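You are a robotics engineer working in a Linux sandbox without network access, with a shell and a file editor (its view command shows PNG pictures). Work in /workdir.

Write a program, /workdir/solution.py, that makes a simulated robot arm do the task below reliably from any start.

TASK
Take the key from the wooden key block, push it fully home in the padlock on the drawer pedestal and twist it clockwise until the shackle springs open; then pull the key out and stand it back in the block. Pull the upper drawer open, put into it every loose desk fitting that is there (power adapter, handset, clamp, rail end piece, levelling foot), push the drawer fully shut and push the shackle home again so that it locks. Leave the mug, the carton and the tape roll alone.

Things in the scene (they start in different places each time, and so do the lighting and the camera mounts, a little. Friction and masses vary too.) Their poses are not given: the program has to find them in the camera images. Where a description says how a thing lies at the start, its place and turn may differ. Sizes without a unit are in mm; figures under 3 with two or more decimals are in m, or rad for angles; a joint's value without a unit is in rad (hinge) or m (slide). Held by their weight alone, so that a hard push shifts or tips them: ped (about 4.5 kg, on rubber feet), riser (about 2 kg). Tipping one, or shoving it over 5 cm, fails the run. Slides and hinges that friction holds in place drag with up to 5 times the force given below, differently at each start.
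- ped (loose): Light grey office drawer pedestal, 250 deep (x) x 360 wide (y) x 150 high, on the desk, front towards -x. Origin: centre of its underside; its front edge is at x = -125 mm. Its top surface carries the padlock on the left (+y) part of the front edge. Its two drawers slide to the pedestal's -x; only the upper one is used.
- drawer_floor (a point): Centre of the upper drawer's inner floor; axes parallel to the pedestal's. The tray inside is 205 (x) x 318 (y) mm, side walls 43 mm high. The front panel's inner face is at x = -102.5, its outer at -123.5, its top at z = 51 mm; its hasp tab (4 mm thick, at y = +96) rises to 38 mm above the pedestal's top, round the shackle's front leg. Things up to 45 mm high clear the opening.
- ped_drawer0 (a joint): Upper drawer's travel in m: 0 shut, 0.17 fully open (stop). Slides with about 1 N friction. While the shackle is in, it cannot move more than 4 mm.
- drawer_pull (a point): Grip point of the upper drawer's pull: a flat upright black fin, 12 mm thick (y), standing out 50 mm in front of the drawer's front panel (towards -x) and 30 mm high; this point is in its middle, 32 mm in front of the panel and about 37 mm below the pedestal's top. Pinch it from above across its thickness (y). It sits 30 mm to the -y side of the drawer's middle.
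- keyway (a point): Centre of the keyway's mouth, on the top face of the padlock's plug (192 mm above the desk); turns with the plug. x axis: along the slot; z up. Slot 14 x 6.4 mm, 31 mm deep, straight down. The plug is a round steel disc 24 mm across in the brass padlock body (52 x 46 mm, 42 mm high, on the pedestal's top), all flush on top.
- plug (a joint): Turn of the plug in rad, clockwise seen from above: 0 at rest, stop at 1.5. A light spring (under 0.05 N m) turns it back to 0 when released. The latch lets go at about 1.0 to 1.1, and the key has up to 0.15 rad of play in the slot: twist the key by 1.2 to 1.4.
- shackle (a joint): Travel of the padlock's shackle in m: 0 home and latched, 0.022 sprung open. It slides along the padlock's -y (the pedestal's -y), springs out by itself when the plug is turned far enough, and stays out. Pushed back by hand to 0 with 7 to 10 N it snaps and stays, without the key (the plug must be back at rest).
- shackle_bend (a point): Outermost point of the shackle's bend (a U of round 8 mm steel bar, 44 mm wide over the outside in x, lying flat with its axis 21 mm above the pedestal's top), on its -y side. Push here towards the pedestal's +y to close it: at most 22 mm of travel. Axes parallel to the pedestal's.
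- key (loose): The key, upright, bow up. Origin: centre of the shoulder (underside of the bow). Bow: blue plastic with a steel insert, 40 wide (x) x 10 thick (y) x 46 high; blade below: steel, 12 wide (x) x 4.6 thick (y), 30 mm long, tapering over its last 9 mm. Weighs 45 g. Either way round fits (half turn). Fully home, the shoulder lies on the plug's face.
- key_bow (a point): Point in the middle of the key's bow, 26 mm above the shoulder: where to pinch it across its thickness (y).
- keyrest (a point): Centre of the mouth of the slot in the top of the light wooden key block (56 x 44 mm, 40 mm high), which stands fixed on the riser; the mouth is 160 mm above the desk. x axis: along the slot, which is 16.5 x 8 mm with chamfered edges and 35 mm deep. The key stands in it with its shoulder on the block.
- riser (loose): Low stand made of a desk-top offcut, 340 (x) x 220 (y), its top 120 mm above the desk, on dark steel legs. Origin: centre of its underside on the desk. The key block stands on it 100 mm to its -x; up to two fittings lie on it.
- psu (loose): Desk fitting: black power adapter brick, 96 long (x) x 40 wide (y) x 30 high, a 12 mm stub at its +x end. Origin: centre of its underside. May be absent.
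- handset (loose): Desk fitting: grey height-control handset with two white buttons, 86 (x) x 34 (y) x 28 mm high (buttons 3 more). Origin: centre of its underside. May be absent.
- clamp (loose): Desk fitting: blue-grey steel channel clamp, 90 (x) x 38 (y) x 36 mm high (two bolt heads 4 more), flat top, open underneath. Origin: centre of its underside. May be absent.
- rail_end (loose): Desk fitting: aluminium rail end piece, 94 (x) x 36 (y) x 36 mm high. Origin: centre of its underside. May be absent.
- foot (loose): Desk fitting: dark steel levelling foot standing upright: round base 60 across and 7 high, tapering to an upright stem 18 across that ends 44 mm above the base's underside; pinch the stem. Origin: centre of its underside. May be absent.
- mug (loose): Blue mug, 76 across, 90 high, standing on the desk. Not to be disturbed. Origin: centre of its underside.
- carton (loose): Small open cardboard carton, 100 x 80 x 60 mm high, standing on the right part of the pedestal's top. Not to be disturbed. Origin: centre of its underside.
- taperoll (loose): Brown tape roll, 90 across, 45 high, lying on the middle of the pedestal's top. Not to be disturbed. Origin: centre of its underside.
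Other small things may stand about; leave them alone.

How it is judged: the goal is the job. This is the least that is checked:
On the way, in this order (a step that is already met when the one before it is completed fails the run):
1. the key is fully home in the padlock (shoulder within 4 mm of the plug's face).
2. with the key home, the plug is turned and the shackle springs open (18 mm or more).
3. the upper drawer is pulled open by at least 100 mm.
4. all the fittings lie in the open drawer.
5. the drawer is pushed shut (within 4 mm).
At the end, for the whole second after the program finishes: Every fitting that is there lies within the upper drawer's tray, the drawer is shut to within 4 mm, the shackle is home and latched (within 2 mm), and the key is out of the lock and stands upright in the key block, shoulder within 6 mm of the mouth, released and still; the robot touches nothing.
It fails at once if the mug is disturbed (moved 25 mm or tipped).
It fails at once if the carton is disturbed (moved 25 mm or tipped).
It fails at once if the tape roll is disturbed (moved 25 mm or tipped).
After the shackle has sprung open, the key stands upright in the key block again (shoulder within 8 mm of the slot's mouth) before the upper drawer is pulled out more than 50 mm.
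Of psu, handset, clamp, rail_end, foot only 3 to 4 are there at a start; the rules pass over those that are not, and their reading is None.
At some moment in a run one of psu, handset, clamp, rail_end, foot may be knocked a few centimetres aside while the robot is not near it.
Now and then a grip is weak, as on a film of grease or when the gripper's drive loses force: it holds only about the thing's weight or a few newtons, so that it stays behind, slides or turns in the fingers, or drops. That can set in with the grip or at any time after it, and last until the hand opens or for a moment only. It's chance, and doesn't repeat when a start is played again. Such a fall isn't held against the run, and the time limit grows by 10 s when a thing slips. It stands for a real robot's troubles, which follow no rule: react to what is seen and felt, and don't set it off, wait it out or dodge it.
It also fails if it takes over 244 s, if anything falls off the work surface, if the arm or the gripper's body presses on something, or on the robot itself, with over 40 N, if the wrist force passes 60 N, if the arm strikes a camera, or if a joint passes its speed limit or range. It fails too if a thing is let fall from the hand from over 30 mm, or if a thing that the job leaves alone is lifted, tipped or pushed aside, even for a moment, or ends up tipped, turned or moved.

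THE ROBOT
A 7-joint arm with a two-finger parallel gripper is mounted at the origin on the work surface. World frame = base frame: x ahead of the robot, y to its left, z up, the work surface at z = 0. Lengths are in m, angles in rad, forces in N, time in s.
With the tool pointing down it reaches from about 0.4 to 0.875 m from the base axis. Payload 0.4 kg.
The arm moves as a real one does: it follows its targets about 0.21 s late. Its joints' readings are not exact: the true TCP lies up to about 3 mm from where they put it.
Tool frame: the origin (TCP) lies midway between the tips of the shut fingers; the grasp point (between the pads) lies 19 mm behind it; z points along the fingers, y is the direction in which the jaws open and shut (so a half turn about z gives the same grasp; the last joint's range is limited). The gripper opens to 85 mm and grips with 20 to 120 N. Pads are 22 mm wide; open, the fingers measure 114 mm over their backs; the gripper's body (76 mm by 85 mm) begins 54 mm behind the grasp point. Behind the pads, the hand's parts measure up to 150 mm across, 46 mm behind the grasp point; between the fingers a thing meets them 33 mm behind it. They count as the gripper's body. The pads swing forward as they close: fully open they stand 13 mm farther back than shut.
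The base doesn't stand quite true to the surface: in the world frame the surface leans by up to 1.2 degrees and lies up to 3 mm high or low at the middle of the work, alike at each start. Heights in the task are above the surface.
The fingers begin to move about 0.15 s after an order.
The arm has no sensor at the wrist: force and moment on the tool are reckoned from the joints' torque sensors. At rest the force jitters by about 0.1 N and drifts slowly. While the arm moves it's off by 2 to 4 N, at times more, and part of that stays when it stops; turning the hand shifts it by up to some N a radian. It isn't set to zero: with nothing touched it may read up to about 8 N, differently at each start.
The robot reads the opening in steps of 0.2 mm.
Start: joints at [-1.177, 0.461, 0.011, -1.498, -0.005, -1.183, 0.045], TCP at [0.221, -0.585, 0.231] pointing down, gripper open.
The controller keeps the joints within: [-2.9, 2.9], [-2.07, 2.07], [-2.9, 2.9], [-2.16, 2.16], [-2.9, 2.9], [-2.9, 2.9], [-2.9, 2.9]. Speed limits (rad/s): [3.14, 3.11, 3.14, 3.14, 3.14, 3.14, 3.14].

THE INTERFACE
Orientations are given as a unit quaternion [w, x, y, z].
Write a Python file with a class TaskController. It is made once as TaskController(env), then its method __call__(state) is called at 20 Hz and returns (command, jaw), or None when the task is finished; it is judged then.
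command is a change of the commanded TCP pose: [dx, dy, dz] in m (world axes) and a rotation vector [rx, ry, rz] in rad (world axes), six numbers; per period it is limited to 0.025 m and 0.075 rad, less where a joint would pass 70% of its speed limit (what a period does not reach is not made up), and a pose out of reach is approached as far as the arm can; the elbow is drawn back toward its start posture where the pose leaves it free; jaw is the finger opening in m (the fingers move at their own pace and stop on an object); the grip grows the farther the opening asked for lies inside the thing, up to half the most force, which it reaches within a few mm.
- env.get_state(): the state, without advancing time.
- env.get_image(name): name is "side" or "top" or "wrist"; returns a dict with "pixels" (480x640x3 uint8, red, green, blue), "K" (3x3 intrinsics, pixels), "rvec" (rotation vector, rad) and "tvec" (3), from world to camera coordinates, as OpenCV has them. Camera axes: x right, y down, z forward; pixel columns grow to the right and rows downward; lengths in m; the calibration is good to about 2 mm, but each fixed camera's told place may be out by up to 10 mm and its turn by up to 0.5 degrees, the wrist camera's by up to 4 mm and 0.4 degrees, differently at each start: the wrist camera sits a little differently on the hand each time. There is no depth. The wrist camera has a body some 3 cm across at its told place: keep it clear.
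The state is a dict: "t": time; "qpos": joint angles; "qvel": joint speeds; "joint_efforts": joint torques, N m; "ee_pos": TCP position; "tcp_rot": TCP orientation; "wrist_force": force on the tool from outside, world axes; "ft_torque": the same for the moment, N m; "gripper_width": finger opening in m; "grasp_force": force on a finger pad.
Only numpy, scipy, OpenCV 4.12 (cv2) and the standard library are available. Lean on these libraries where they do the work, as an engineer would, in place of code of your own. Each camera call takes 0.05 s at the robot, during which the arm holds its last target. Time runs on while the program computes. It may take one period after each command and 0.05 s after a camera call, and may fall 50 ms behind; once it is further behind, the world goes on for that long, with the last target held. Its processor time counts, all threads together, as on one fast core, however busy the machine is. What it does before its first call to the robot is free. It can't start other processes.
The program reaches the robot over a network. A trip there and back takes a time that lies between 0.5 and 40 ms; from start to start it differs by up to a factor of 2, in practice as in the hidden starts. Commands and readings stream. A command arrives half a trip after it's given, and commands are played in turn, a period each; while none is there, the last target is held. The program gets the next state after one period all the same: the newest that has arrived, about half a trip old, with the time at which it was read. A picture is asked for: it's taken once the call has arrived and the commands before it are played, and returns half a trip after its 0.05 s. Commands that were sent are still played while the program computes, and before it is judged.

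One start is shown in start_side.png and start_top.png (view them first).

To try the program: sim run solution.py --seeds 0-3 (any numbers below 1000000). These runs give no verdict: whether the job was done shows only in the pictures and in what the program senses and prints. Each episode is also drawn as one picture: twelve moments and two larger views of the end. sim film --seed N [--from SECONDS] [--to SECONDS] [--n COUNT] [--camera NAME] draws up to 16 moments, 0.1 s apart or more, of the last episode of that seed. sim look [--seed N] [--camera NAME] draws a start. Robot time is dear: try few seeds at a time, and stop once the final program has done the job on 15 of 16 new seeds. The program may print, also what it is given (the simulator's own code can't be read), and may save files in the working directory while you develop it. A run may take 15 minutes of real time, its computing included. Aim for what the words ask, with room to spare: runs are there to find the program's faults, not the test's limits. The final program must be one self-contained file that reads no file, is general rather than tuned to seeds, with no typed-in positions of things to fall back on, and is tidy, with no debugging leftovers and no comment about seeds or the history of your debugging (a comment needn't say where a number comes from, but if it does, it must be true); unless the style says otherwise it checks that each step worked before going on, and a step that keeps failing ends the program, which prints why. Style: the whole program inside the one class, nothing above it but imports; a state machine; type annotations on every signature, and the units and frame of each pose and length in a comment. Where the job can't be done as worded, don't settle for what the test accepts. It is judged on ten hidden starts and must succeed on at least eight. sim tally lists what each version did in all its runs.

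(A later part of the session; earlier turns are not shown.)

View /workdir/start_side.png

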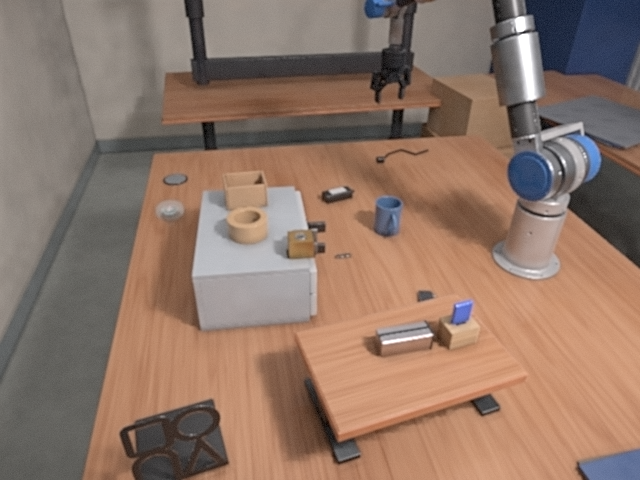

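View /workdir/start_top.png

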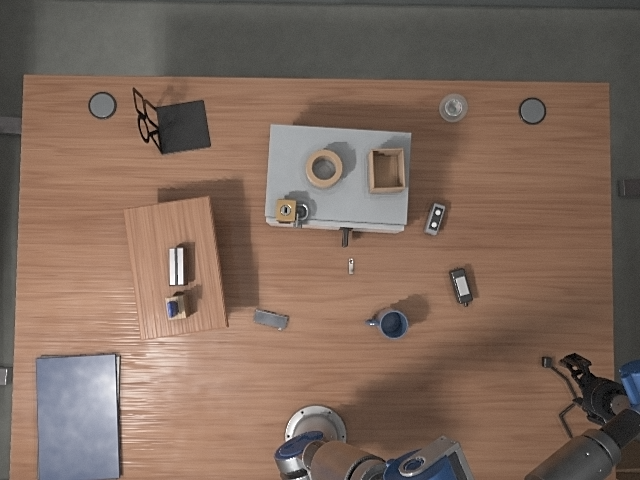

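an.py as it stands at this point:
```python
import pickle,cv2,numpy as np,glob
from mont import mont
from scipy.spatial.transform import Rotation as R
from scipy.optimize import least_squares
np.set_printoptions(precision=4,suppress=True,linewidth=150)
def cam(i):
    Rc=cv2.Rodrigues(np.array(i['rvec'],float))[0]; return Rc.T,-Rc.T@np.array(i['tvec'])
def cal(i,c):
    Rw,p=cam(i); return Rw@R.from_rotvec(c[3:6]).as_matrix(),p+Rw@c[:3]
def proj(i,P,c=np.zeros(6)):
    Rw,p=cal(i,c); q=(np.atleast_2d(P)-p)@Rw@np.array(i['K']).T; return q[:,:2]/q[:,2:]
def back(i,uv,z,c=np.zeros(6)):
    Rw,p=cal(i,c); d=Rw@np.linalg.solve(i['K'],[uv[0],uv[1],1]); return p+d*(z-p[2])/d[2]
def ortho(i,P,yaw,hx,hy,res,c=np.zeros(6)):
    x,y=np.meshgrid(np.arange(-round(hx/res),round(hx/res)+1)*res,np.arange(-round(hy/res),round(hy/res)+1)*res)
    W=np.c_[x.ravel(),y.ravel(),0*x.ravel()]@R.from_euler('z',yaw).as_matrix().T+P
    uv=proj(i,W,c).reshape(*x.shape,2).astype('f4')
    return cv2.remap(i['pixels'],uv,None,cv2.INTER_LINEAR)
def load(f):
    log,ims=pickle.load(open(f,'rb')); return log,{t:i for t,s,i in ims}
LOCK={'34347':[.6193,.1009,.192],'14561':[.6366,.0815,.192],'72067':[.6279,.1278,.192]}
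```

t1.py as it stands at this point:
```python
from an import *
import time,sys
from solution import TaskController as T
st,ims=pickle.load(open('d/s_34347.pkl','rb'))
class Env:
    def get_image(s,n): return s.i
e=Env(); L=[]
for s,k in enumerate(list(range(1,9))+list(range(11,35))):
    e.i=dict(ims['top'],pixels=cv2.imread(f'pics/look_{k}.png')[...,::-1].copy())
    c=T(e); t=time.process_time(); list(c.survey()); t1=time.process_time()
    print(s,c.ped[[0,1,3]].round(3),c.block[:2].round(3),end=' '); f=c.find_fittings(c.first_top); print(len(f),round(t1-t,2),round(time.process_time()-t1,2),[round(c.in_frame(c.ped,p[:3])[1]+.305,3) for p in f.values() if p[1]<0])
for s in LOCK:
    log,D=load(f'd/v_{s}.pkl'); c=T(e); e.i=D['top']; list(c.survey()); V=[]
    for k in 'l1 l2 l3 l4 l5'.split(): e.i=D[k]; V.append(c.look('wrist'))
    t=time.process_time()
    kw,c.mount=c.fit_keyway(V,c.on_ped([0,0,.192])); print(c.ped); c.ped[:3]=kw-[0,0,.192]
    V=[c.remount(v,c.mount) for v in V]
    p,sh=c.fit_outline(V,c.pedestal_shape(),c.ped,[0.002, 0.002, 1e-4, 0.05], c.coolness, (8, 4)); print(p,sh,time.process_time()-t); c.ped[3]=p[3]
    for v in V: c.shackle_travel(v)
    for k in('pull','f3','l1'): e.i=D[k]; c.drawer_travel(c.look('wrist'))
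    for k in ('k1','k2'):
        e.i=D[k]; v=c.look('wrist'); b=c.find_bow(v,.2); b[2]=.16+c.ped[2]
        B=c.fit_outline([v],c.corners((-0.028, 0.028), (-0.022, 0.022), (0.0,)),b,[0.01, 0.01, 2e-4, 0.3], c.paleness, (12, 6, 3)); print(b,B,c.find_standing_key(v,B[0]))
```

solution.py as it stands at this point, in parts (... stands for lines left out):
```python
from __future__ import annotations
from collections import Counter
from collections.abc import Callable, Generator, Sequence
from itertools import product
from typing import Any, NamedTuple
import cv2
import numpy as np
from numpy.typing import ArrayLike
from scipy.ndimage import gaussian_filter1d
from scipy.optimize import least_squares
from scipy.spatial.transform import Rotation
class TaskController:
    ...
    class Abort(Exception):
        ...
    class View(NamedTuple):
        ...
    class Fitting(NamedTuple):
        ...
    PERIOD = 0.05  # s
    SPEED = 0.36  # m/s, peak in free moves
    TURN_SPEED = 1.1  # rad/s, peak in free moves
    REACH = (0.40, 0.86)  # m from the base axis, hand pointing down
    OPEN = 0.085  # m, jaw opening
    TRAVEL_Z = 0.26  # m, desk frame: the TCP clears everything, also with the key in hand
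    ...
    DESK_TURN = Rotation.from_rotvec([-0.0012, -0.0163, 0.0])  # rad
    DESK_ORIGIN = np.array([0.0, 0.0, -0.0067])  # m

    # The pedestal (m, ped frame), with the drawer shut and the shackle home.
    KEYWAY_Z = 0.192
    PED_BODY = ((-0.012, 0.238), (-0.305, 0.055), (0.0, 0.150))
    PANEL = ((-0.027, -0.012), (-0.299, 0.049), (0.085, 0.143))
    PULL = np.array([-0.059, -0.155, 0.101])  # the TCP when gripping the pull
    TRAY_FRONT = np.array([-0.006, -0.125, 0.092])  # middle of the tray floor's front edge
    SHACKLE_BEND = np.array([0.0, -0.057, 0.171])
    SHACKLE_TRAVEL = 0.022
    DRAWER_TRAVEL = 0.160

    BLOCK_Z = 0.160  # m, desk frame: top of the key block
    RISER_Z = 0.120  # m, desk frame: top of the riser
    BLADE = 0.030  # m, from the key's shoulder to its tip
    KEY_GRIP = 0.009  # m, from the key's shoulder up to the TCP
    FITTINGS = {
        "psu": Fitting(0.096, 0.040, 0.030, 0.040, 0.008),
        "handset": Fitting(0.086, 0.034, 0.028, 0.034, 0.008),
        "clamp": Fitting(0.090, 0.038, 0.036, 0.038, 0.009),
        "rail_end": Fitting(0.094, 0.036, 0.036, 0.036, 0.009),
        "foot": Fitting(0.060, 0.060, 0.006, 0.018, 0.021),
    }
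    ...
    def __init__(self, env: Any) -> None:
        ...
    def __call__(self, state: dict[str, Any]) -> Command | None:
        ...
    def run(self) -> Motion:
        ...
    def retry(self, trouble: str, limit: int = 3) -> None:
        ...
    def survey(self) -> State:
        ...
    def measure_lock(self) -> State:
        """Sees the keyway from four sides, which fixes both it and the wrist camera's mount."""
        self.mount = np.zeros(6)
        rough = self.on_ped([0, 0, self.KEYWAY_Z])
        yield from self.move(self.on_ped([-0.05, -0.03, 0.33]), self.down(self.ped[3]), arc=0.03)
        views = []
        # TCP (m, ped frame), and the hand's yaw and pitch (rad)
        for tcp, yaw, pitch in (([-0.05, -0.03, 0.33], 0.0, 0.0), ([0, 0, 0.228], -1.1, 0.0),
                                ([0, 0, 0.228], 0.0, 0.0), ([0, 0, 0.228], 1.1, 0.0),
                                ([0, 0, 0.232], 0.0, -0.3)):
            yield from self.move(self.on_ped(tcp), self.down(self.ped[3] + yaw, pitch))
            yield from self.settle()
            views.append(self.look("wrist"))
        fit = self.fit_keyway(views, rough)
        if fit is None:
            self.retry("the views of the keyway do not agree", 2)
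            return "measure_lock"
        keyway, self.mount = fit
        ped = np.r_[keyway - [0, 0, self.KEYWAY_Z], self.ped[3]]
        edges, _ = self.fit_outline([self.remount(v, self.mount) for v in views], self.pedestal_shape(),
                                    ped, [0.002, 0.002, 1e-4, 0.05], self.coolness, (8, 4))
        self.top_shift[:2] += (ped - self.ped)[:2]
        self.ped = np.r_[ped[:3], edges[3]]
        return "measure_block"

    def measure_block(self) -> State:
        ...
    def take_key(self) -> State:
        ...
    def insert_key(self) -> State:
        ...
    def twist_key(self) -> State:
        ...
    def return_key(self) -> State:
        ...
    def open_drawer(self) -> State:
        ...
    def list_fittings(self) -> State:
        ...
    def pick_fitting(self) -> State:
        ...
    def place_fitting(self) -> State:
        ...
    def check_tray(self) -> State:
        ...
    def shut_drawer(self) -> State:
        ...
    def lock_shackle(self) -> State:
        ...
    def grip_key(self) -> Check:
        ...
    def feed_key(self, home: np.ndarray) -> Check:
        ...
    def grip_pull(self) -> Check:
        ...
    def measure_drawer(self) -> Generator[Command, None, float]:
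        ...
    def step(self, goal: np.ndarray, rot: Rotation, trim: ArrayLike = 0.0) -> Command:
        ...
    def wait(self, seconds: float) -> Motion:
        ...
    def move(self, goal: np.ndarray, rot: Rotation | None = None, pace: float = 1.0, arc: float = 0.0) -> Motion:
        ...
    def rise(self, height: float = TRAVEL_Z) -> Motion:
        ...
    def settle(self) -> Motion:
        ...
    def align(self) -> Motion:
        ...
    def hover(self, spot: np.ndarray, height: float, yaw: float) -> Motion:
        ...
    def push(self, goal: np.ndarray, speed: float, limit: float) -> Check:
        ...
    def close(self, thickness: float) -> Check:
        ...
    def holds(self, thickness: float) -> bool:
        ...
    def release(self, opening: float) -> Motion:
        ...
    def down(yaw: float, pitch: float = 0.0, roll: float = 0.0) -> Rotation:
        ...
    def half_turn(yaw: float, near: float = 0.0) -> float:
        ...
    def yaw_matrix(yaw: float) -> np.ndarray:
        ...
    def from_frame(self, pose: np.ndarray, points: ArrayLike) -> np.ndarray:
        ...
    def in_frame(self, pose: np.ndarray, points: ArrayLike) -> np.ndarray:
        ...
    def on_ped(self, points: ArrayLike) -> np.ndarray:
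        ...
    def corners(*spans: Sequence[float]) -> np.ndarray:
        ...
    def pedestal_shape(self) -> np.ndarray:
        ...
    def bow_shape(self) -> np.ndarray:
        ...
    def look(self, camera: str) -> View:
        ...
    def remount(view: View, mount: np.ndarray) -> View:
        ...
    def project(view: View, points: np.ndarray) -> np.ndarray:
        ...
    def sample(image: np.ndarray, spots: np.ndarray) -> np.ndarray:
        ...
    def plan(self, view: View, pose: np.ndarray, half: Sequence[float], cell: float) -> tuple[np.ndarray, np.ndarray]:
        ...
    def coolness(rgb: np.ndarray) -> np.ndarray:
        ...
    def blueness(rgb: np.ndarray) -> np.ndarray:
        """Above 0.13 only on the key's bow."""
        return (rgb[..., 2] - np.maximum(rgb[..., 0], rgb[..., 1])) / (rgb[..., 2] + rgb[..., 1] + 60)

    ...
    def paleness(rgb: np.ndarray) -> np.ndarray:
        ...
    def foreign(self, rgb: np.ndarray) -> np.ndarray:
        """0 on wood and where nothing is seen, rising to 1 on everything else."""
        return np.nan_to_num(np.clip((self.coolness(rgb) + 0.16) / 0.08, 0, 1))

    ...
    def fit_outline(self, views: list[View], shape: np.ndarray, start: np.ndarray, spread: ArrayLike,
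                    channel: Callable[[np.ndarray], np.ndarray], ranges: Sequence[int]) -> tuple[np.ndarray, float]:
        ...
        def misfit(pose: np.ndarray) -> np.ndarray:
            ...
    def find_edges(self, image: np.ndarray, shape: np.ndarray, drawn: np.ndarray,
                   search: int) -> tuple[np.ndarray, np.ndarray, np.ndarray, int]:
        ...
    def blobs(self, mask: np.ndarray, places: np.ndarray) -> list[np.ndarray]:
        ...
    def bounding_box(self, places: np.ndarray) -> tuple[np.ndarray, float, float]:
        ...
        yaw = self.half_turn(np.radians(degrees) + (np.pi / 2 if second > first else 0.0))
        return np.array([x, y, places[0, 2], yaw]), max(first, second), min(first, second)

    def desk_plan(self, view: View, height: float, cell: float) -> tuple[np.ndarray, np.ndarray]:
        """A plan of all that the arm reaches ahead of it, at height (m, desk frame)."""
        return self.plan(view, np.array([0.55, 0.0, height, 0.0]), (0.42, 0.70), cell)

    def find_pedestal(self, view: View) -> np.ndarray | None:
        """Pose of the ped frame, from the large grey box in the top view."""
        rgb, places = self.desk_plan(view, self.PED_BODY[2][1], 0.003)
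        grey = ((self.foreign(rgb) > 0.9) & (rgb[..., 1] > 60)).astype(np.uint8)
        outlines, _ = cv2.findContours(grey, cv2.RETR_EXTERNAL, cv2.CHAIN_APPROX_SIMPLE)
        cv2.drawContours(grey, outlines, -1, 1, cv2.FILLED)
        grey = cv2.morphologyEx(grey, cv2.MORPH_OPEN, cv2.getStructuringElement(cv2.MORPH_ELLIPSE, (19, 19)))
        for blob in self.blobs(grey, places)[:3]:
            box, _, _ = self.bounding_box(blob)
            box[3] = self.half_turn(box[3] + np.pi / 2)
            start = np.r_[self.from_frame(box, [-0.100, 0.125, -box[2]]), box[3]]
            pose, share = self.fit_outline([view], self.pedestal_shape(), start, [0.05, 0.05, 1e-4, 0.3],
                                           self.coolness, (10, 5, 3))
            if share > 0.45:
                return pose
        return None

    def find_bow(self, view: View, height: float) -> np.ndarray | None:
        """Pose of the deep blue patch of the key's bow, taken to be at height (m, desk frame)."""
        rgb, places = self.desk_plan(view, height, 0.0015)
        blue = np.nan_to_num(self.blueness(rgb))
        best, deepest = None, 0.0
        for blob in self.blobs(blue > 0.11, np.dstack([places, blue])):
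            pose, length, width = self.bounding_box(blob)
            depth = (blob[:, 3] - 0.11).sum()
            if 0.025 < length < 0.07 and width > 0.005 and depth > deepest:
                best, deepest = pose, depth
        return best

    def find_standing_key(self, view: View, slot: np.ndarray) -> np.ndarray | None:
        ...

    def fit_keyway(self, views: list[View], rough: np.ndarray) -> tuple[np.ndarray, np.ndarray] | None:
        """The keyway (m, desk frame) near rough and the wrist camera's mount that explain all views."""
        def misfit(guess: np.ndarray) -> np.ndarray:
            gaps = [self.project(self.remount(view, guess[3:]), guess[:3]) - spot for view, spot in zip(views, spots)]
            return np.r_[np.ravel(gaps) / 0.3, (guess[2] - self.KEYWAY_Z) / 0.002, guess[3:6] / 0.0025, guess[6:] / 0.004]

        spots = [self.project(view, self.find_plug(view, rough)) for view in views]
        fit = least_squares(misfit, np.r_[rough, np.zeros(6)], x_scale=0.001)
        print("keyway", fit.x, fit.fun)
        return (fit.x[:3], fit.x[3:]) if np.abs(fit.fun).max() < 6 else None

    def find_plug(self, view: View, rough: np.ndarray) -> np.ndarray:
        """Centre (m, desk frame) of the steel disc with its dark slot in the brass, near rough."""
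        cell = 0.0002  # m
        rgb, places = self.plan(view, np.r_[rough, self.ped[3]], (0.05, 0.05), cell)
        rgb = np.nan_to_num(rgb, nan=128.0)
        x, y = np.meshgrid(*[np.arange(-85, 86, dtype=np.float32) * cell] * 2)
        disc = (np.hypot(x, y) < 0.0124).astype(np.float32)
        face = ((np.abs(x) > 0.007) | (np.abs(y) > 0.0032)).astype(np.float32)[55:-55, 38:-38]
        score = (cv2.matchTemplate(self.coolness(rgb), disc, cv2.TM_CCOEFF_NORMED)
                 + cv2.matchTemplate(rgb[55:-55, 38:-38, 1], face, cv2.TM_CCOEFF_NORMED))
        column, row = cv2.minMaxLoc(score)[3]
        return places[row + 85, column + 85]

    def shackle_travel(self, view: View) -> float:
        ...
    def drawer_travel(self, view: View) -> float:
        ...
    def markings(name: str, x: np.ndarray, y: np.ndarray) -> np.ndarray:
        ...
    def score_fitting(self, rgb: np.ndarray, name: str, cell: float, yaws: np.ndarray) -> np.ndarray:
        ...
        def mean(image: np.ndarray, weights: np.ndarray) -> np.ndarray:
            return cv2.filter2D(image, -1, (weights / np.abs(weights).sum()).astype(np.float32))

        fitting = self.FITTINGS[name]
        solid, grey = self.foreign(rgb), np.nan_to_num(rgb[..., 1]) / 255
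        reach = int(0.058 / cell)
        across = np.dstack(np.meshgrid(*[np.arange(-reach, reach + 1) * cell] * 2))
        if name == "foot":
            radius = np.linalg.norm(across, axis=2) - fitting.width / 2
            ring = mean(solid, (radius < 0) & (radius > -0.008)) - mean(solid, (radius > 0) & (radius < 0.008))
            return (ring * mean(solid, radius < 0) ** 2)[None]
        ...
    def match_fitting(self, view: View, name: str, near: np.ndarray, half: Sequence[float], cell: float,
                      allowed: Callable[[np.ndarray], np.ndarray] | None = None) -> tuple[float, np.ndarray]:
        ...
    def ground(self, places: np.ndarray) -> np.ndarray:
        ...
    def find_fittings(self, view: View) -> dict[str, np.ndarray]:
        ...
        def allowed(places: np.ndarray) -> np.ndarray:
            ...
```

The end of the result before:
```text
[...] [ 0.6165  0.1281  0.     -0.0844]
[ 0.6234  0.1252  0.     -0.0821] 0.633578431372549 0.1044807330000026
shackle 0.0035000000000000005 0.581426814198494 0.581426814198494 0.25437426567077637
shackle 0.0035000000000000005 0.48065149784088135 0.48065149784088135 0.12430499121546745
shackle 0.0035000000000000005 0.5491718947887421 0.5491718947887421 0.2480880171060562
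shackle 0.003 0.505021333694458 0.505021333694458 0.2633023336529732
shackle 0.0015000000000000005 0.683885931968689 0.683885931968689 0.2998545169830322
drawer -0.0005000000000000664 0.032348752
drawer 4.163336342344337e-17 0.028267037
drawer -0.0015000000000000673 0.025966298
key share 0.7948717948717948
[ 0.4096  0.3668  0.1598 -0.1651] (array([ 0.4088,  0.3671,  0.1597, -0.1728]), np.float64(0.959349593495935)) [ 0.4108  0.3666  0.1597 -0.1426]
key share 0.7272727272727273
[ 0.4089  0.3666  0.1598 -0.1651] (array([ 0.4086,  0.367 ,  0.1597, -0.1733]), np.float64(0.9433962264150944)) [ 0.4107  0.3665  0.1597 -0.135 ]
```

```bash
cd /workdir; cat > t2.py <<'E'
from an import *
from solution import TaskController as T
st,ims=pickle.load(open('d/s_34347.pkl','rb'))
class Env:
    def get_image(s,n): return s.i
e=Env(); L=[]
for s,k in enumerate(list(range(1,9))+list(range(11,35))):
    e.i=dict(ims['top'],pixels=cv2.imread(f'pics/look_{k}.png')[...,::-1].copy())
    c=T(e); v=c.look('top'); o=c.fit_outline; sh=[]
    def f(*a):
        r=o(*a); sh.append(round(float(r[1]),2)); return r
    c.fit_outline=f
    print(s,c.find_pedestal(v),sh,c.find_bow(v,.195),np.sort(c.blueness(v.pixels[250:340,120:220]).ravel())[[-1,-30,-60,-100]],np.median(c.coolness(v.pixels[100:400,100:500])))
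    if s in(4,6,9,11,13,15): L+= [e.i['pixels'][90:390,90:540],np.dstack([c.foreign(v.pixels)*255,c.foreign(v.pixels)*255,np.clip(c.blueness(v.pixels)*1500,0,255)]).astype('u1')[90:390,90:540]]
mont(L,'m1.png',4)
E
python3 t2.py
```

View /workdir/m1.png

```text
0 [ 0.6083  0.1023  0.     -0.1037] [0.68] [0.3775 0.3712 0.195  0.    ] [0.1806 0.1474 0.1235 0.0743] -0.22846442
1 [ 0.6162  0.0661 -0.     -0.0508] [0.47] [0.4157 0.3247 0.195  0.    ] [0.1848 0.1207 0.073  0.0041] -0.2155477
2 [ 0.6092  0.1231 -0.     -0.1144] [0.47] [ 0.4254  0.3611  0.195  -0.1974] [0.1704 0.137  0.0959 0.0216] -0.23243243
3 [ 0.6102  0.0274 -0.     -0.0147] [0.61] [0.4202 0.3907 0.195  0.    ] [0.1606 0.1209 0.0781 0.0115] -0.19344263
4 [ 0.5702  0.0607 -0.      0.0272] [0.47] [ 0.4579  0.3072  0.195  -0.1244] [ 0.1583  0.1181  0.0744 -0.0025] -0.21081081
5 [ 0.6499  0.1072 -0.     -0.0454] [0.6] [ 0.4279  0.3475  0.195  -0.1651] [0.1765 0.1235 0.0824 0.0162] -0.19075145
6 [ 0.6134  0.2209 -0.     -0.0901] [0.67] [0.3722 0.4132 0.195  0.    ] [0.1756 0.1579 0.141  0.1026] -0.22142857
7 [ 0.6104  0.0579 -0.     -0.1037] [0.59] [0.487 0.336 0.195 0.   ] [0.1897 0.1553 0.1153 0.0504] -0.19391635
8 [ 0.6267  0.1466 -0.     -0.0939] [0.67] [0.3805 0.3697 0.195  0.    ] [0.1536 0.1293 0.092  0.0295] -0.2021858
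9 [ 0.5772  0.0762 -0.      0.0683] [0.47] None [ 0.1518  0.1134  0.058  -0.0114] -0.21428572
10 [ 0.6775  0.1442 -0.     -0.115 ] [0.53] None [ 0.1429  0.1084  0.0602 -0.0027] -0.2145749
11 [ 0.6102  0.0884 -0.     -0.0916] [0.47] [0.3595 0.3912 0.195  0.0907] [0.1589 0.1285 0.0745 0.0104] -0.2360515
12 [ 0.6099  0.1383 -0.     -0.0836] [0.65] [0.3775 0.3577 0.195  0.    ] [0.1822 0.1412 0.1046 0.0415] -0.22352941
13 [ 0.6485  0.1438 -0.     -0.0455] [0.66] None [0.1475 0.116  0.0581 0.0053] -0.19259259
14 [ 0.6411  0.1651 -0.     -0.1112] [0.67] [0.3857 0.3832 0.195  0.    ] [0.1826 0.1293 0.1017 0.0207] -0.19248827
15 [ 0.6244  0.1153 -0.      0.048 ] [0.47] None [ 0.1667  0.1129  0.0567 -0.0049] -0.20284697
16 [ 0.5785  0.0592 -0.     -0.0135] [0.55] [0.391  0.3555 0.195  0.    ] [0.177  0.1362 0.0909 0.0231] -0.23076923
17 [ 0.6397  0.0525  0.     -0.0557] [0.67] [ 0.4317  0.3063  0.195  -0.1651] [0.1592 0.1304 0.1031 0.0348] -0.17894737
18 [ 0.6351  0.0357 -0.      0.0228] [0.59] [0.4398 0.3577 0.195  0.    ] [0.2386 0.1702 0.1387 0.0906] -0.20415226
19 [ 0.5954  0.1272 -0.     -0.0989] [0.49] None [0.1383 0.1074 0.0544 0.0044] -0.21235521
20 [ 0.6213  0.0873 -0.     -0.0138] [0.61] [0.4038 0.3413 0.195  0.    ] [0.1751 0.145  0.1006 0.0196] -0.1965812
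21 [ 0.5846  0.1174 -0.      0.0194] [0.65] None [0.1394 0.1043 0.0623 0.    ] -0.21428572
22 [0.6067 0.0323 0.     0.0324] [0.66] [0.4352 0.3608 0.195  0.    ] [0.197  0.1609 0.1418 0.1127] -0.205298
23 [ 0.6403  0.1206 -0.     -0.1131] [0.48] [0.415  0.3825 0.195  0.    ] [0.1837 0.1521 0.1262 0.0796] -0.1984127
24 [ 0.6279  0.0433 -0.      0.0007] [0.65] [0.4173 0.3338 0.195  0.    ] [0.1635 0.1246 0.0794 0.0248] -0.22779922
25 [ 0.6245  0.1179 -0.     -0.0056] [0.49] None [ 0.1143  0.0644  0.     -0.0041] -0.19565217
26 [ 0.5845  0.0595 -0.     -0.0139] [0.48] None [0.1493 0.1111 0.0423 0.004 ] -0.2074074
27 [ 0.6565  0.0408 -0.     -0.0676] [0.49] [ 0.5107  0.3155  0.195  -0.1651] [0.1765 0.1494 0.1216 0.0588] -0.21161826
28 [ 0.6108  0.1118 -0.     -0.1097] [0.48] [0.3993 0.324  0.195  0.    ] [0.1773 0.1477 0.131  0.0783] -0.2264151
29 [ 0.6055  0.058   0.     -0.0314] [0.65] [ 0.4076  0.3109  0.195  -0.1974] [0.1731 0.137  0.1026 0.0298] -0.2292683
30 [ 0.6081  0.1018 -0.      0.0088] [0.65] None [ 0.1619  0.1111  0.0601 -0.0041] -0.23684211
31 [ 0.6067  0.076  -0.     -0.043 ] [0.47] [0.4202 0.405  0.195  0.    ] [0.1806 0.1527 0.1233 0.0625] -0.19424461
```

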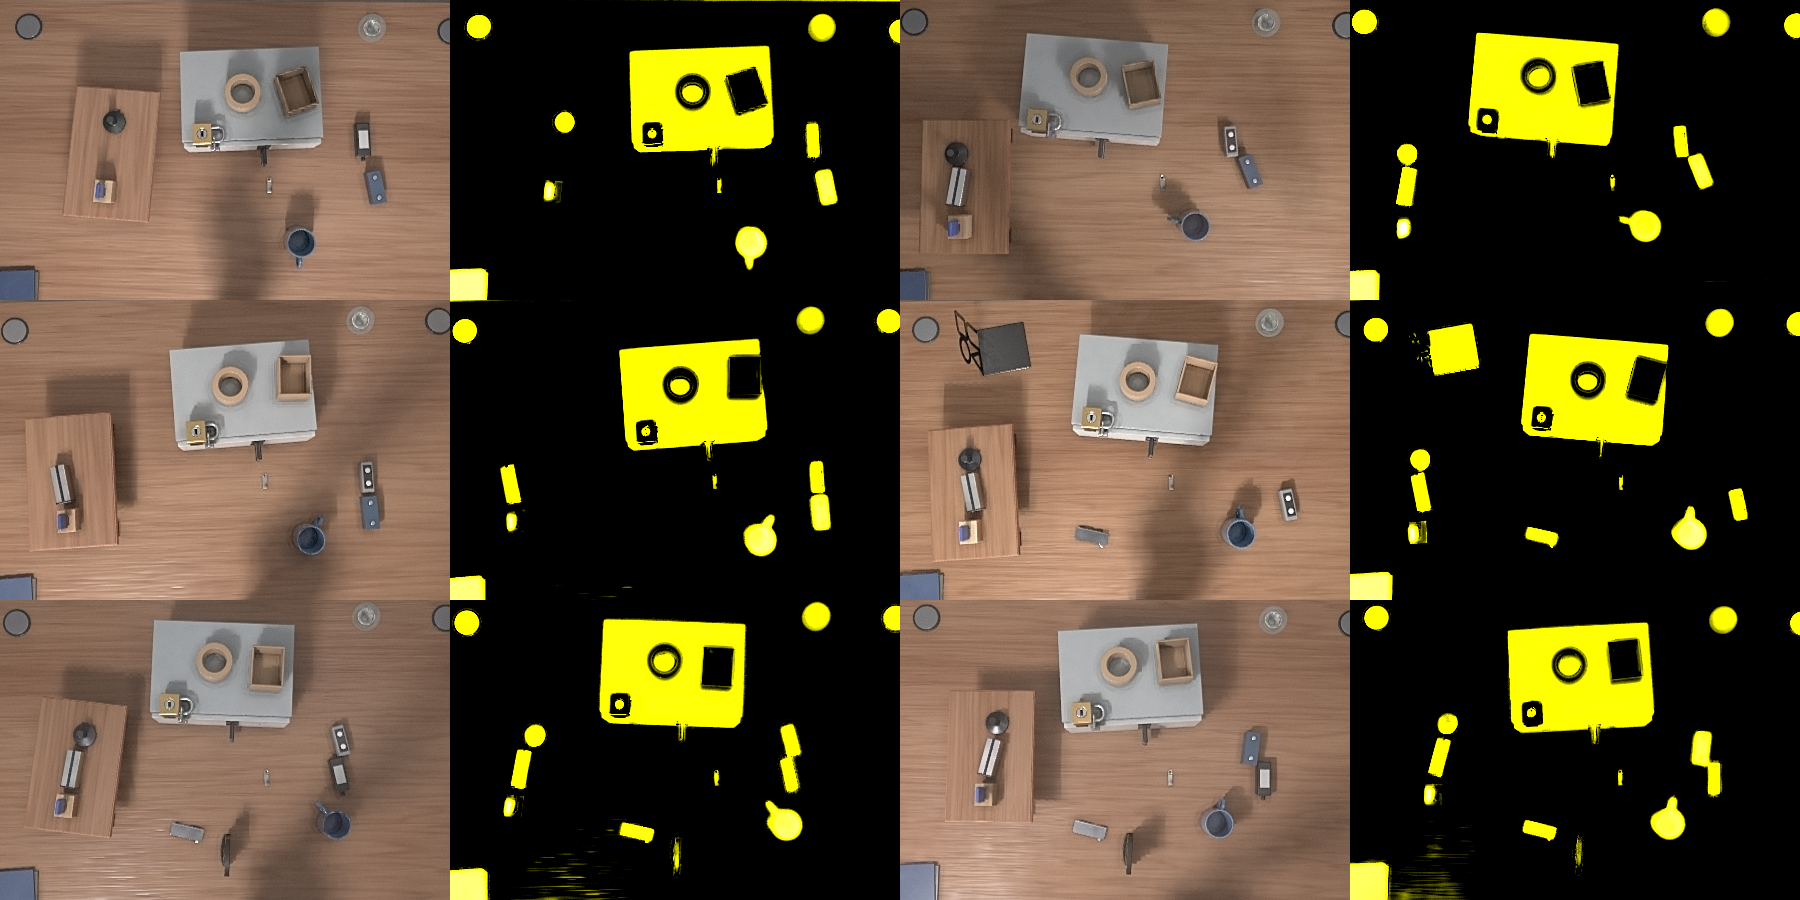

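```bash
cd /workdir; cat > ed.py <<'E'
import re
def sub(a,b,fn='solution.py'):
    s=open(fn).read(); assert s.count(a)==1,(s.count(a),a); open(fn,'w').write(s.replace(a,b))
def meth(name,new,fn='solution.py'):
    s=open(fn).read()
    m=re.search(r'(    @staticmethod\n)?    def '+name+r'\(.*?(?=\n    def |\n    @|\n    # ---|\Z)',s,re.S); assert m,name
    open(fn,'w').write(s[:m.start()]+(new.strip('\n')+'\n'+s[m.end():] if new else s[m.end()+1:]))
E
cat > e1.py <<'E'
from ed import *
meth('find_pedestal','''
    def find_pedestal(self, view: View) -> np.ndarray | None:
        """Rough pose of the ped frame, from the large grey box in the top view."""
        rgb, places = self.desk_plan(view, self.PED_BODY[2][1], 0.003)
        grey = (self.foreign(rgb) > 0.5).astype(np.uint8)
        outlines, _ = cv2.findContours(grey, cv2.RETR_EXTERNAL, cv2.CHAIN_APPROX_SIMPLE)
        cv2.drawContours(grey, outlines, -1, 1, cv2.FILLED)
        grey = cv2.morphologyEx(grey, cv2.MORPH_OPEN, cv2.getStructuringElement(cv2.MORPH_ELLIPSE, (19, 19)))
        for blob in self.blobs(grey, places):
            box, length, width = self.bounding_box(blob)
            if abs(length - 0.36) < 0.04 and abs(width - 0.28) < 0.04:
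                box[3] = self.half_turn(box[3] + np.pi / 2)
                return np.r_[self.from_frame(box, [width / 2 - self.PED_BODY[0][1], 0.125, -box[2]]), box[3]]
        return None
''')
sub('blue > 0.11, np','blue > 0.04, np')
sub('(blob[:, 3] - 0.11).sum()','blob[:, 3].max()')
sub('best, deepest = None, 0.0','best, deepest = None, 0.08')
sub('Above 0.13 only on the key\'s bow.','Highest on the key\'s bow, zero on grey things and negative on wood.')
sub('(self.coolness(rgb) + 0.16) / 0.08','(self.coolness(rgb) + 0.14) / 0.07')
sub('ring = mean(solid, (radius < 0) & (radius > -0.008)) - mean(solid, (radius > 0) & (radius < 0.008))\n            return (ring * mean(solid, radius < 0) ** 2)[None]',
    'return (mean(solid, radius < 0) ** 3 - mean(solid, (radius > 0) & (radius < 0.02)))[None]')
sub('''        rough = self.on_ped([0, 0, self.KEYWAY_Z])
        yield from self.move(self.on_ped([-0.05, -0.03, 0.33]), self.down(self.ped[3]), arc=0.03)
        views = []
        # TCP (m, ped frame), and the hand's yaw and pitch (rad)
        for tcp, yaw, pitch in (([-0.05, -0.03, 0.33], 0.0, 0.0), ([0, 0, 0.228], -1.1, 0.0),
                                ([0, 0, 0.228], 0.0, 0.0), ([0, 0, 0.228], 1.1, 0.0),
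                                ([0, 0, 0.232], 0.0, -0.3)):
            yield from self.move(self.on_ped(tcp), self.down(self.ped[3] + yaw, pitch))
''','''        yield from self.move(self.on_ped([-0.05, -0.03, 0.33]), self.down(self.ped[3]), arc=0.03)
        yield from self.settle()
        views = [self.look("wrist")]
        rough = self.find_plug(views[0], self.on_ped([0, 0, self.KEYWAY_Z]), 0.05)
        for yaw, pitch in ((-1.1, 0.0), (0.0, 0.0), (1.1, 0.0), (0.0, -0.3)):  # rad, ped frame
            yield from self.move(rough + [0, 0, 0.036], self.down(self.ped[3] + yaw, pitch))
''')
sub('self.find_plug(view, rough))','self.find_plug(view, rough, 0.022))')
sub('def find_plug(self, view: View, rough: np.ndarray)','def find_plug(self, view: View, rough: np.ndarray, within: float)')
sub('in the brass, near rough.','in the brass, within (m) of rough.')
sub('(0.05, 0.05), cell)','[within + 85 * cell] * 2, cell)')
sub('self.coolness, (8, 4))','self.coolness, (12, 6, 3))')
sub('[0.0, -0.057, 0.171]','[0.0, -0.058, 0.171]')
E
python3 e1.py; sed -i 's/,\[round(c.in_frame.*$/)/' t1.py; python3 t1.py | grep -E "psu|Try|^\[ 0.6"
cat > hook.py <<'E'

import pickle, time
_B=TaskController
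class _Env:
    def __init__(s,e,o): s.e=e; s.o=o
    def get_image(s,n):
        i=s.e.get_image(n); s.o._ims.append((s.o._t,s.o._st,n,i)); return i
class TaskController(_B):
    def __init__(s,env):
        np.set_printoptions(precision=4,suppress=True,linewidth=200)
        s._ims=[]; s._log=[]; s._t=0; s._st=''; s._ev=[]
        _B.__init__(s,_Env(env,s))
    def _dump(s):
        keep={k:v for k,v in s.__dict__.items() if k in('mount','ped','block','key','top_shift','drawer','slots')}
        fn='d/r_%d.pkl'%(int(abs(s._ims[0][3]['tvec'][0])*1e7)%100000)
        if not hasattr(s,'_f'): s._f=open(fn,'wb'); s._n=[0,0]; print(fn)
        pickle.dump((s._log[s._n[0]:],s._ims[s._n[1]:],keep),s._f); s._f.flush(); s._n=[len(s._log),len(s._ims)]
    def __call__(s,st):
        s._t=st['t']
        r=_B.__call__(s,st)
        f=s.machine.gi_frame; n=f.f_locals['state'] if f else 'end'
        if n!=s._st: print('[%.1f %s]'%(s._t,n),end=' '); s._st=n
        s._log.append(np.r_[s._t,s.pos,s.goal,s.force,s.width,s.jaw,st['grasp_force'],s.rot.as_euler('ZYX')[0],st['ft_torque'],st['qpos']])
        if r is None or len(s._log)%5==0: s._dump()
        return r
E
cat > go.sh <<'E'
cat solution.py hook.py $2 > dev.py; sim run dev.py --seeds $1
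E
cat >> an.py <<'E'
def run(n):
    f=open(f'd/r_{n}.pkl','rb'); L=[];I=[]
    while True:
        try: l,i,k=pickle.load(f)
        except EOFError: break
        L+=l;I+=i
    return np.array(L),I,k
def show(L,a,b,st=1):
    for r in L[(L[:,0]>=a)&(L[:,0]<=b)][::st]: print('%.2f'%r[0],(r[1:4]*1e3).round(1),((r[4:7]-r[1:4])*1e3).round(1),r[7:10].round(1),'w%.1f j%.0f g%.1f yaw%.2f'%(r[10]*1e3,r[11]*1e3,r[12],r[13]))
def pics(I,a,b,fn='m1.png',c=4,sc=.75):
    O=[]
    for t,s,n,i in I:
        if a<=t<=b: p=i['pixels'].copy(); cv2.putText(p,'%.1f %s'%(t,s),(5,25),0,.8,(0,255,0),2); O.append(p)
    mont(O,fn,c,sc)
E
sh go.sh 0-1
```

```text
0 [ 0.608  0.103 -0.105] [0.377 0.37 ] psu [0.92 0.17] handset [0.74 0.13] clamp [0.31 0.16] rail_end [0.18 0.76] foot [0.48 0.25] 3 0.09 3.3
1 [ 0.617  0.069 -0.05 ] [0.415 0.324] psu [0.42 0.28] handset [0.77 0.18] clamp [0.56 0.21] rail_end [0.44 0.82] foot [0.52 0.58] 4 0.05 3.34
2 [ 0.61   0.126 -0.115] [0.426 0.36 ] psu [0.48 0.03] handset [0.79 0.11] clamp [0.66 0.1 ] rail_end [0.22 0.07] foot [0.48 0.54] 3 0.05 3.49
3 [0.609 0.029 0.   ] [0.42  0.389] psu [0.87 0.21] handset [0.35 0.22] clamp [0.68 0.17] rail_end [0.23 0.71] foot [0.51 0.48] 4 0.05 3.39
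4 [0.571 0.065 0.026] [0.459 0.306] psu [0.86 0.04] handset [0.38 0.08] clamp [0.7  0.09] rail_end [0.25 0.05] foot [0.52 0.39] 3 0.05 3.42
5 [ 0.651  0.107 -0.042] [0.427 0.346] psu [0.87 0.09] handset [0.3  0.12] clamp [0.75 0.16] rail_end [0.23 0.06] foot [0.53 0.56] 3 0.05 3.45
6 [ 0.613  0.221 -0.086] [0.372 0.412] psu [0.5  0.23] handset [0.76 0.18] clamp [0.76 0.18] rail_end [0.18 0.87] foot [0.49 0.31] 4 0.05 3.29
7 [ 0.611  0.058 -0.102] [0.487 0.334] psu [0.44 0.22] handset [0.77 0.17] clamp [0.67 0.19] rail_end [0.2  0.88] foot [0.5  0.31] 3 0.05 3.29
8 [ 0.628  0.146 -0.091] [0.381 0.368] psu [0.71 0.2 ] handset [0.23 0.23] clamp [0.19 0.2 ] rail_end [0.28 0.79] foot [0.47 0.59] 3 0.04 3.27
9 [0.577 0.079 0.068] [0.388 0.395] psu [0.42 0.16] handset [0.66 0.14] clamp [0.66 0.15] rail_end [0.45 0.75] foot [0.56 0.2 ] 4 0.05 3.21
10 [ 0.677  0.143 -0.113] [0.45  0.332] psu [0.32 0.24] handset [0.75 0.2 ] clamp [0.31 0.17] rail_end [0.18 0.81] foot [0.5  0.29] 2 0.05 3.25
11 [ 0.611  0.092 -0.093] [0.36  0.391] psu [0.39 0.2 ] handset [0.76 0.19] clamp [0.29 0.16] rail_end [0.22 0.75] foot [0.47 0.33] 2 0.05 3.26
12 [ 0.61   0.138 -0.08 ] [0.377 0.357] psu [0.46 0.24] handset [0.7  0.17] clamp [0.75 0.18] rail_end [0.22 0.93] foot [0.58 0.66] 4 0.05 3.25
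13 [ 0.651  0.143 -0.048] [0.422 0.401] psu [0.77 0.21] handset [0.81 0.21] clamp [0.38 0.17] rail_end [0.21 0.84] foot [0.47 0.53] 4 0.05 3.19
14 [ 0.642  0.165 -0.108] [0.385 0.382] psu [0.81 0.11] handset [0.33 0.12] clamp [0.7  0.16] rail_end [0.23 0.06] foot [0.6 0.6] 3 0.05 3.25
15 [0.626 0.114 0.043] [0.451 0.354] psu [0.84 0.2 ] handset [0.34 0.19] clamp [0.72 0.21] rail_end [0.22 0.88] foot [0.54 0.31] 4 0.04 3.19
16 [ 0.581  0.059 -0.027] [0.39  0.355] psu [0.37 0.09] handset [0.88 0.12] clamp [0.65 0.15] rail_end [0.23 0.05] foot [0.6 0.4] 3 0.04 3.3
17 [ 0.642  0.052 -0.057] [0.432 0.304] psu [0.32 0.19] handset [0.84 0.16] clamp [0.62 0.18] rail_end [0.21 0.89] foot [0.53 0.57] 4 0.05 3.3
18 [0.636 0.037 0.022] [0.439 0.358] psu [0.4  0.26] handset [0.84 0.22] clamp [0.37 0.16] rail_end [0.25 0.8 ] foot [0.49 0.47] 2 0.04 3.12
19 [ 0.596  0.129 -0.096] [0.409 0.38 ] psu [0.49 0.17] handset [0.34 0.17] clamp [0.74 0.16] rail_end [0.38 0.73] foot [0.61 0.22] 3 0.05 3.35
20 [0.621 0.084 0.   ] [0.403 0.34 ] psu [0.37 0.19] handset [0.36 0.22] clamp [0.77 0.18] rail_end [0.2  0.93] foot [0.48 0.61] 3 0.05 3.5
21 [0.585 0.118 0.022] [0.389 0.363] psu [0.45 0.2 ] handset [0.32 0.22] clamp [0.74 0.16] rail_end [0.29 0.92] foot [0.55 0.27] 3 0.05 3.36
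22 [0.608 0.033 0.028] [0.434 0.361] psu [0.42 0.21] handset [0.73 0.21] clamp [0.8  0.21] rail_end [0.2  0.78] foot [0.53 0.64] 4 0.05 3.35
23 [ 0.641  0.123 -0.112] [0.414 0.381] psu [0.32 0.22] handset [0.33 0.19] clamp [0.65 0.18] rail_end [0.21 0.88] foot [0.53 0.48] 3 0.05 3.39
24 [0.627 0.044 0.   ] [0.418 0.333] psu [0.32 0.17] handset [0.7  0.16] clamp [0.77 0.16] rail_end [0.22 0.78] foot [0.48 0.48] 3 0.05 3.53
25 [0.624 0.12  0.   ] [0.423 0.319] psu [0.37 0.2 ] handset [0.78 0.21] clamp [0.62 0.2 ] rail_end [0.22 0.79] foot [0.57 0.35] 4 0.05 3.42
26 [0.585 0.061 0.   ] [0.423 0.324] psu [0.68 0.25] handset [0.84 0.23] clamp [0.3  0.17] rail_end [0.58 0.89] foot [0.48 0.4 ] 3 0.05 3.43
27 [ 0.657  0.044 -0.065] [0.511 0.315] psu [0.8  0.05] handset [0.73 0.06] clamp [0.69 0.05] rail_end [0.18 0.03] foot [0.47 0.13] 3 0.05 3.27
28 [ 0.611  0.11  -0.113] [0.399 0.323] psu [0.5  0.29] handset [0.75 0.24] clamp [0.77 0.19] rail_end [0.17 0.9 ] foot [0.49 0.34] 4 0.04 3.19
29 [ 0.605  0.059 -0.031] [0.408 0.309] psu [0.37 0.2 ] handset [0.84 0.2 ] clamp [0.72 0.17] rail_end [0.21 0.78] foot [0.52 0.51] 4 0.04 3.17
30 [0.609 0.102 0.   ] [0.376 0.38 ] psu [0.5  0.17] handset [0.81 0.17] clamp [0.78 0.16] rail_end [0.19 0.84] foot [0.69 0.21] 4 0.05 3.21
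31 [ 0.608  0.079 -0.042] [0.42  0.403] psu [0.44 0.29] handset [0.82 0.25] clamp [0.71 0.21] rail_end [0.23 0.91] foot [0.52 0.56] 4 0.04 3.2
[ 0.6083  0.1026  0.     -0.1035]
[ 0.6187  0.0996  0.0008 -0.0936] 0.6916354556803995 0.07523746500000073
[ 0.6141  0.086   0.     -0.0611]
[ 0.6399  0.0713  0.0018 -0.0636] 0.5205479452054794 0.07336839300000975
[ 0.6163  0.1278  0.     -0.0831]
[ 0.6234  0.1251  0.0001 -0.0834] 0.6288532675709001 0.071253628000008
seed 0: ran (119.89 s, 4.43 s of it while the program computed)
  peaks (forces smoothed over 0.04 s; joint_speed as a share of its limit): {'wrist_N': 40.25, 'joint_speed': 0.35}
  printed:
    [0.0 measure_lock] d/r_34347.pkl
    keyway [ 0.6175  0.0994  0.1912 -0.0028 -0.0025  0.0028  0.001   0.0027  0.003 ] [ 0.5702  0.0098  0.116   0.0315 -1.187   0.1372 -0.07    0.1413  0.6869 -0.3788 -0.3823 -1.1129 -0.9903  1.1001  0.2479  0.6769  0.7597]
    [12.5 measure_block] [15.4 take_key] key share 0.8130081300813008
    key [ 0.3678  0.3715  0.1591 -0.016 ] block [0.3698 0.3716 0.1591 0.0008]
    [22.8 insert_key] feed [-0.0005  0.0002  0.0005]
    [30.5 twist_key] shackle 0.0205 0.6995903849601746 0.43034686148166656 0.6995903849601746
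    [36.5 return_key] feed [0.0003 0.0002 0.0006]
    [46.1 open_drawer] drawer 0.00099999999999998 0.03717635
    drawer 0.156 0.03625674
    psu [0.91 0.17] handset [0.75 0.12] clamp [0.31 0.16] rail_end [0.2  0.78] foot [0.48 0.25] {'psu': array([ 0.544 , -0.333 , -0.0008,  0.    ]), 'handset': array([ 0.442 , -0.33  , -0.0008,  0.1309]), 'rail_end': array([ 0.4878,  0.3497,  0.1191, -0.1309])}
    [56.4 list_fittings] [60.1 pick_fitting] psu 0.8783192660302925 [ 0.4903 -0.328  -0.0008  0.1309]
    [67.0 place_fitting] floor -0.007885386265649316
    [73.6 pick_fitting] handset 0.9221925650968301 [ 0.3945 -0.325  -0.0008  0.1309]
    [79.5 place_fitting] floor -0.00707768452945684
    [86.3 pick_fitting] rail_end 0.7675982533333692 [ 0.4703  0.3522  0.1191 -0.1309]
    [92.4 place_fitting] floor -0.006989524957102214
    [99.2 check_tray] [100.4 shut_drawer] drawer 0.1555 0.036855876
    shut at 0.0007149248990207871
    drawer 0.0004999999999999623 0.039335962
    [110.4 lock_shackle] shackle at [-0.0006 -0.004   0.0001]
    shackle 0.0005 0.6588708162307739 0.6588708162307739 0.2184716835618019
    Done: fittings stowed, drawer shut and locked, key in its block.
    [118.5 end] 
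seed 1: ran (132.33 s, 4.48 s of it while the program computed)
  peaks (forces smoothed over 0.04 s; joint_speed as a share of its limit): {'wrist_N': 30.87, 'joint_speed': 0.33}
  printed:
    [0.0 measure_lock] d/r_14561.pkl
    keyway [ 0.6396  0.0712  0.1911  0.0008 -0.0019  0.0019  0.0008  0.0027  0.0014] [ 0.3347  0.0164 -0.1452  0.3281 -0.6644 -0.0285 -0.382  -0.0434  0.9803 -0.3163 -0.4348  0.3151 -0.7785  0.7605  0.2031  0.6825  0.3468]
    [12.5 measure_block] [15.4 take_key] key share 0.8536585365853658
    key [0.4123 0.342  0.1591 0.1239] block [0.4144 0.3423 0.1592 0.1165]
    [23.0 insert_key] feed [-0.0002  0.0001  0.0006]
    [30.7 twist_key] shackle 0.021 0.7467840015888214 0.3176119923591614 0.7467840015888214
    [36.6 return_key] feed [0.0003 0.0001 0.0005]
    [46.2 open_drawer] drawer 0.0010000000000000078 0.027807882
    drawer 0.16000000000000006 0.027172843
    psu [0.4  0.25] handset [0.77 0.18] clamp [0.55 0.21] rail_end [0.41 0.83] foot [0.53 0.65] {'handset': array([ 0.52  , -0.324 , -0.0009,  0.2618]), 'clamp': array([ 0.616 , -0.306 , -0.0009,  0.2618]), 'rail_end': array([0.5277, 0.362 , 0.1192, 0.    ]), 'foot': array([0.6097, 0.37  , 0.1192, 0.    ])}
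    [56.5 list_fittings] [60.2 pick_fitting] handset 0.9025180742459578 [ 0.5038 -0.329  -0.0009  0.2618]
    [66.8 place_fitting] floor -0.007070824962419467
    [73.1 pick_fitting] clamp 0.8305452371481796 [ 0.5998 -0.3085 -0.0009  0.2618]
    [78.7 place_fitting] floor -0.0068063314260998625
    [85.2 pick_fitting] rail_end 0.7307099081464176 [0.4765 0.4232 0.1192 0.    ]
    [91.5 place_fitting] floor -0.006975349864957958
    [98.9 pick_fitting] foot 0.8568212389945984 [0.596  0.3737 0.1192 0.    ]
    [104.6 place_fitting] floor -0.006638415425487376
    [111.7 check_tray] [113.0 shut_drawer] drawer 0.16000000000000006 0.027375996
    shut at 0.0009821062148809914
    drawer 0.0005000000000000351 0.02990589
    [123.1 lock_shackle] shackle at [-0.0002 -0.0043  0.0003]
    shackle 0.0 0.6522466391324997 0.6522466391324997 0.26876700669527054
    Done: fittings stowed, drawer shut and locked, key in its block.
    [130.9 end] 
seed 0 drawn, picture: /workdir/pics/film_7_0.png
seed 1 drawn, picture: /workdir/pics/film_7_1.png
2 run
```

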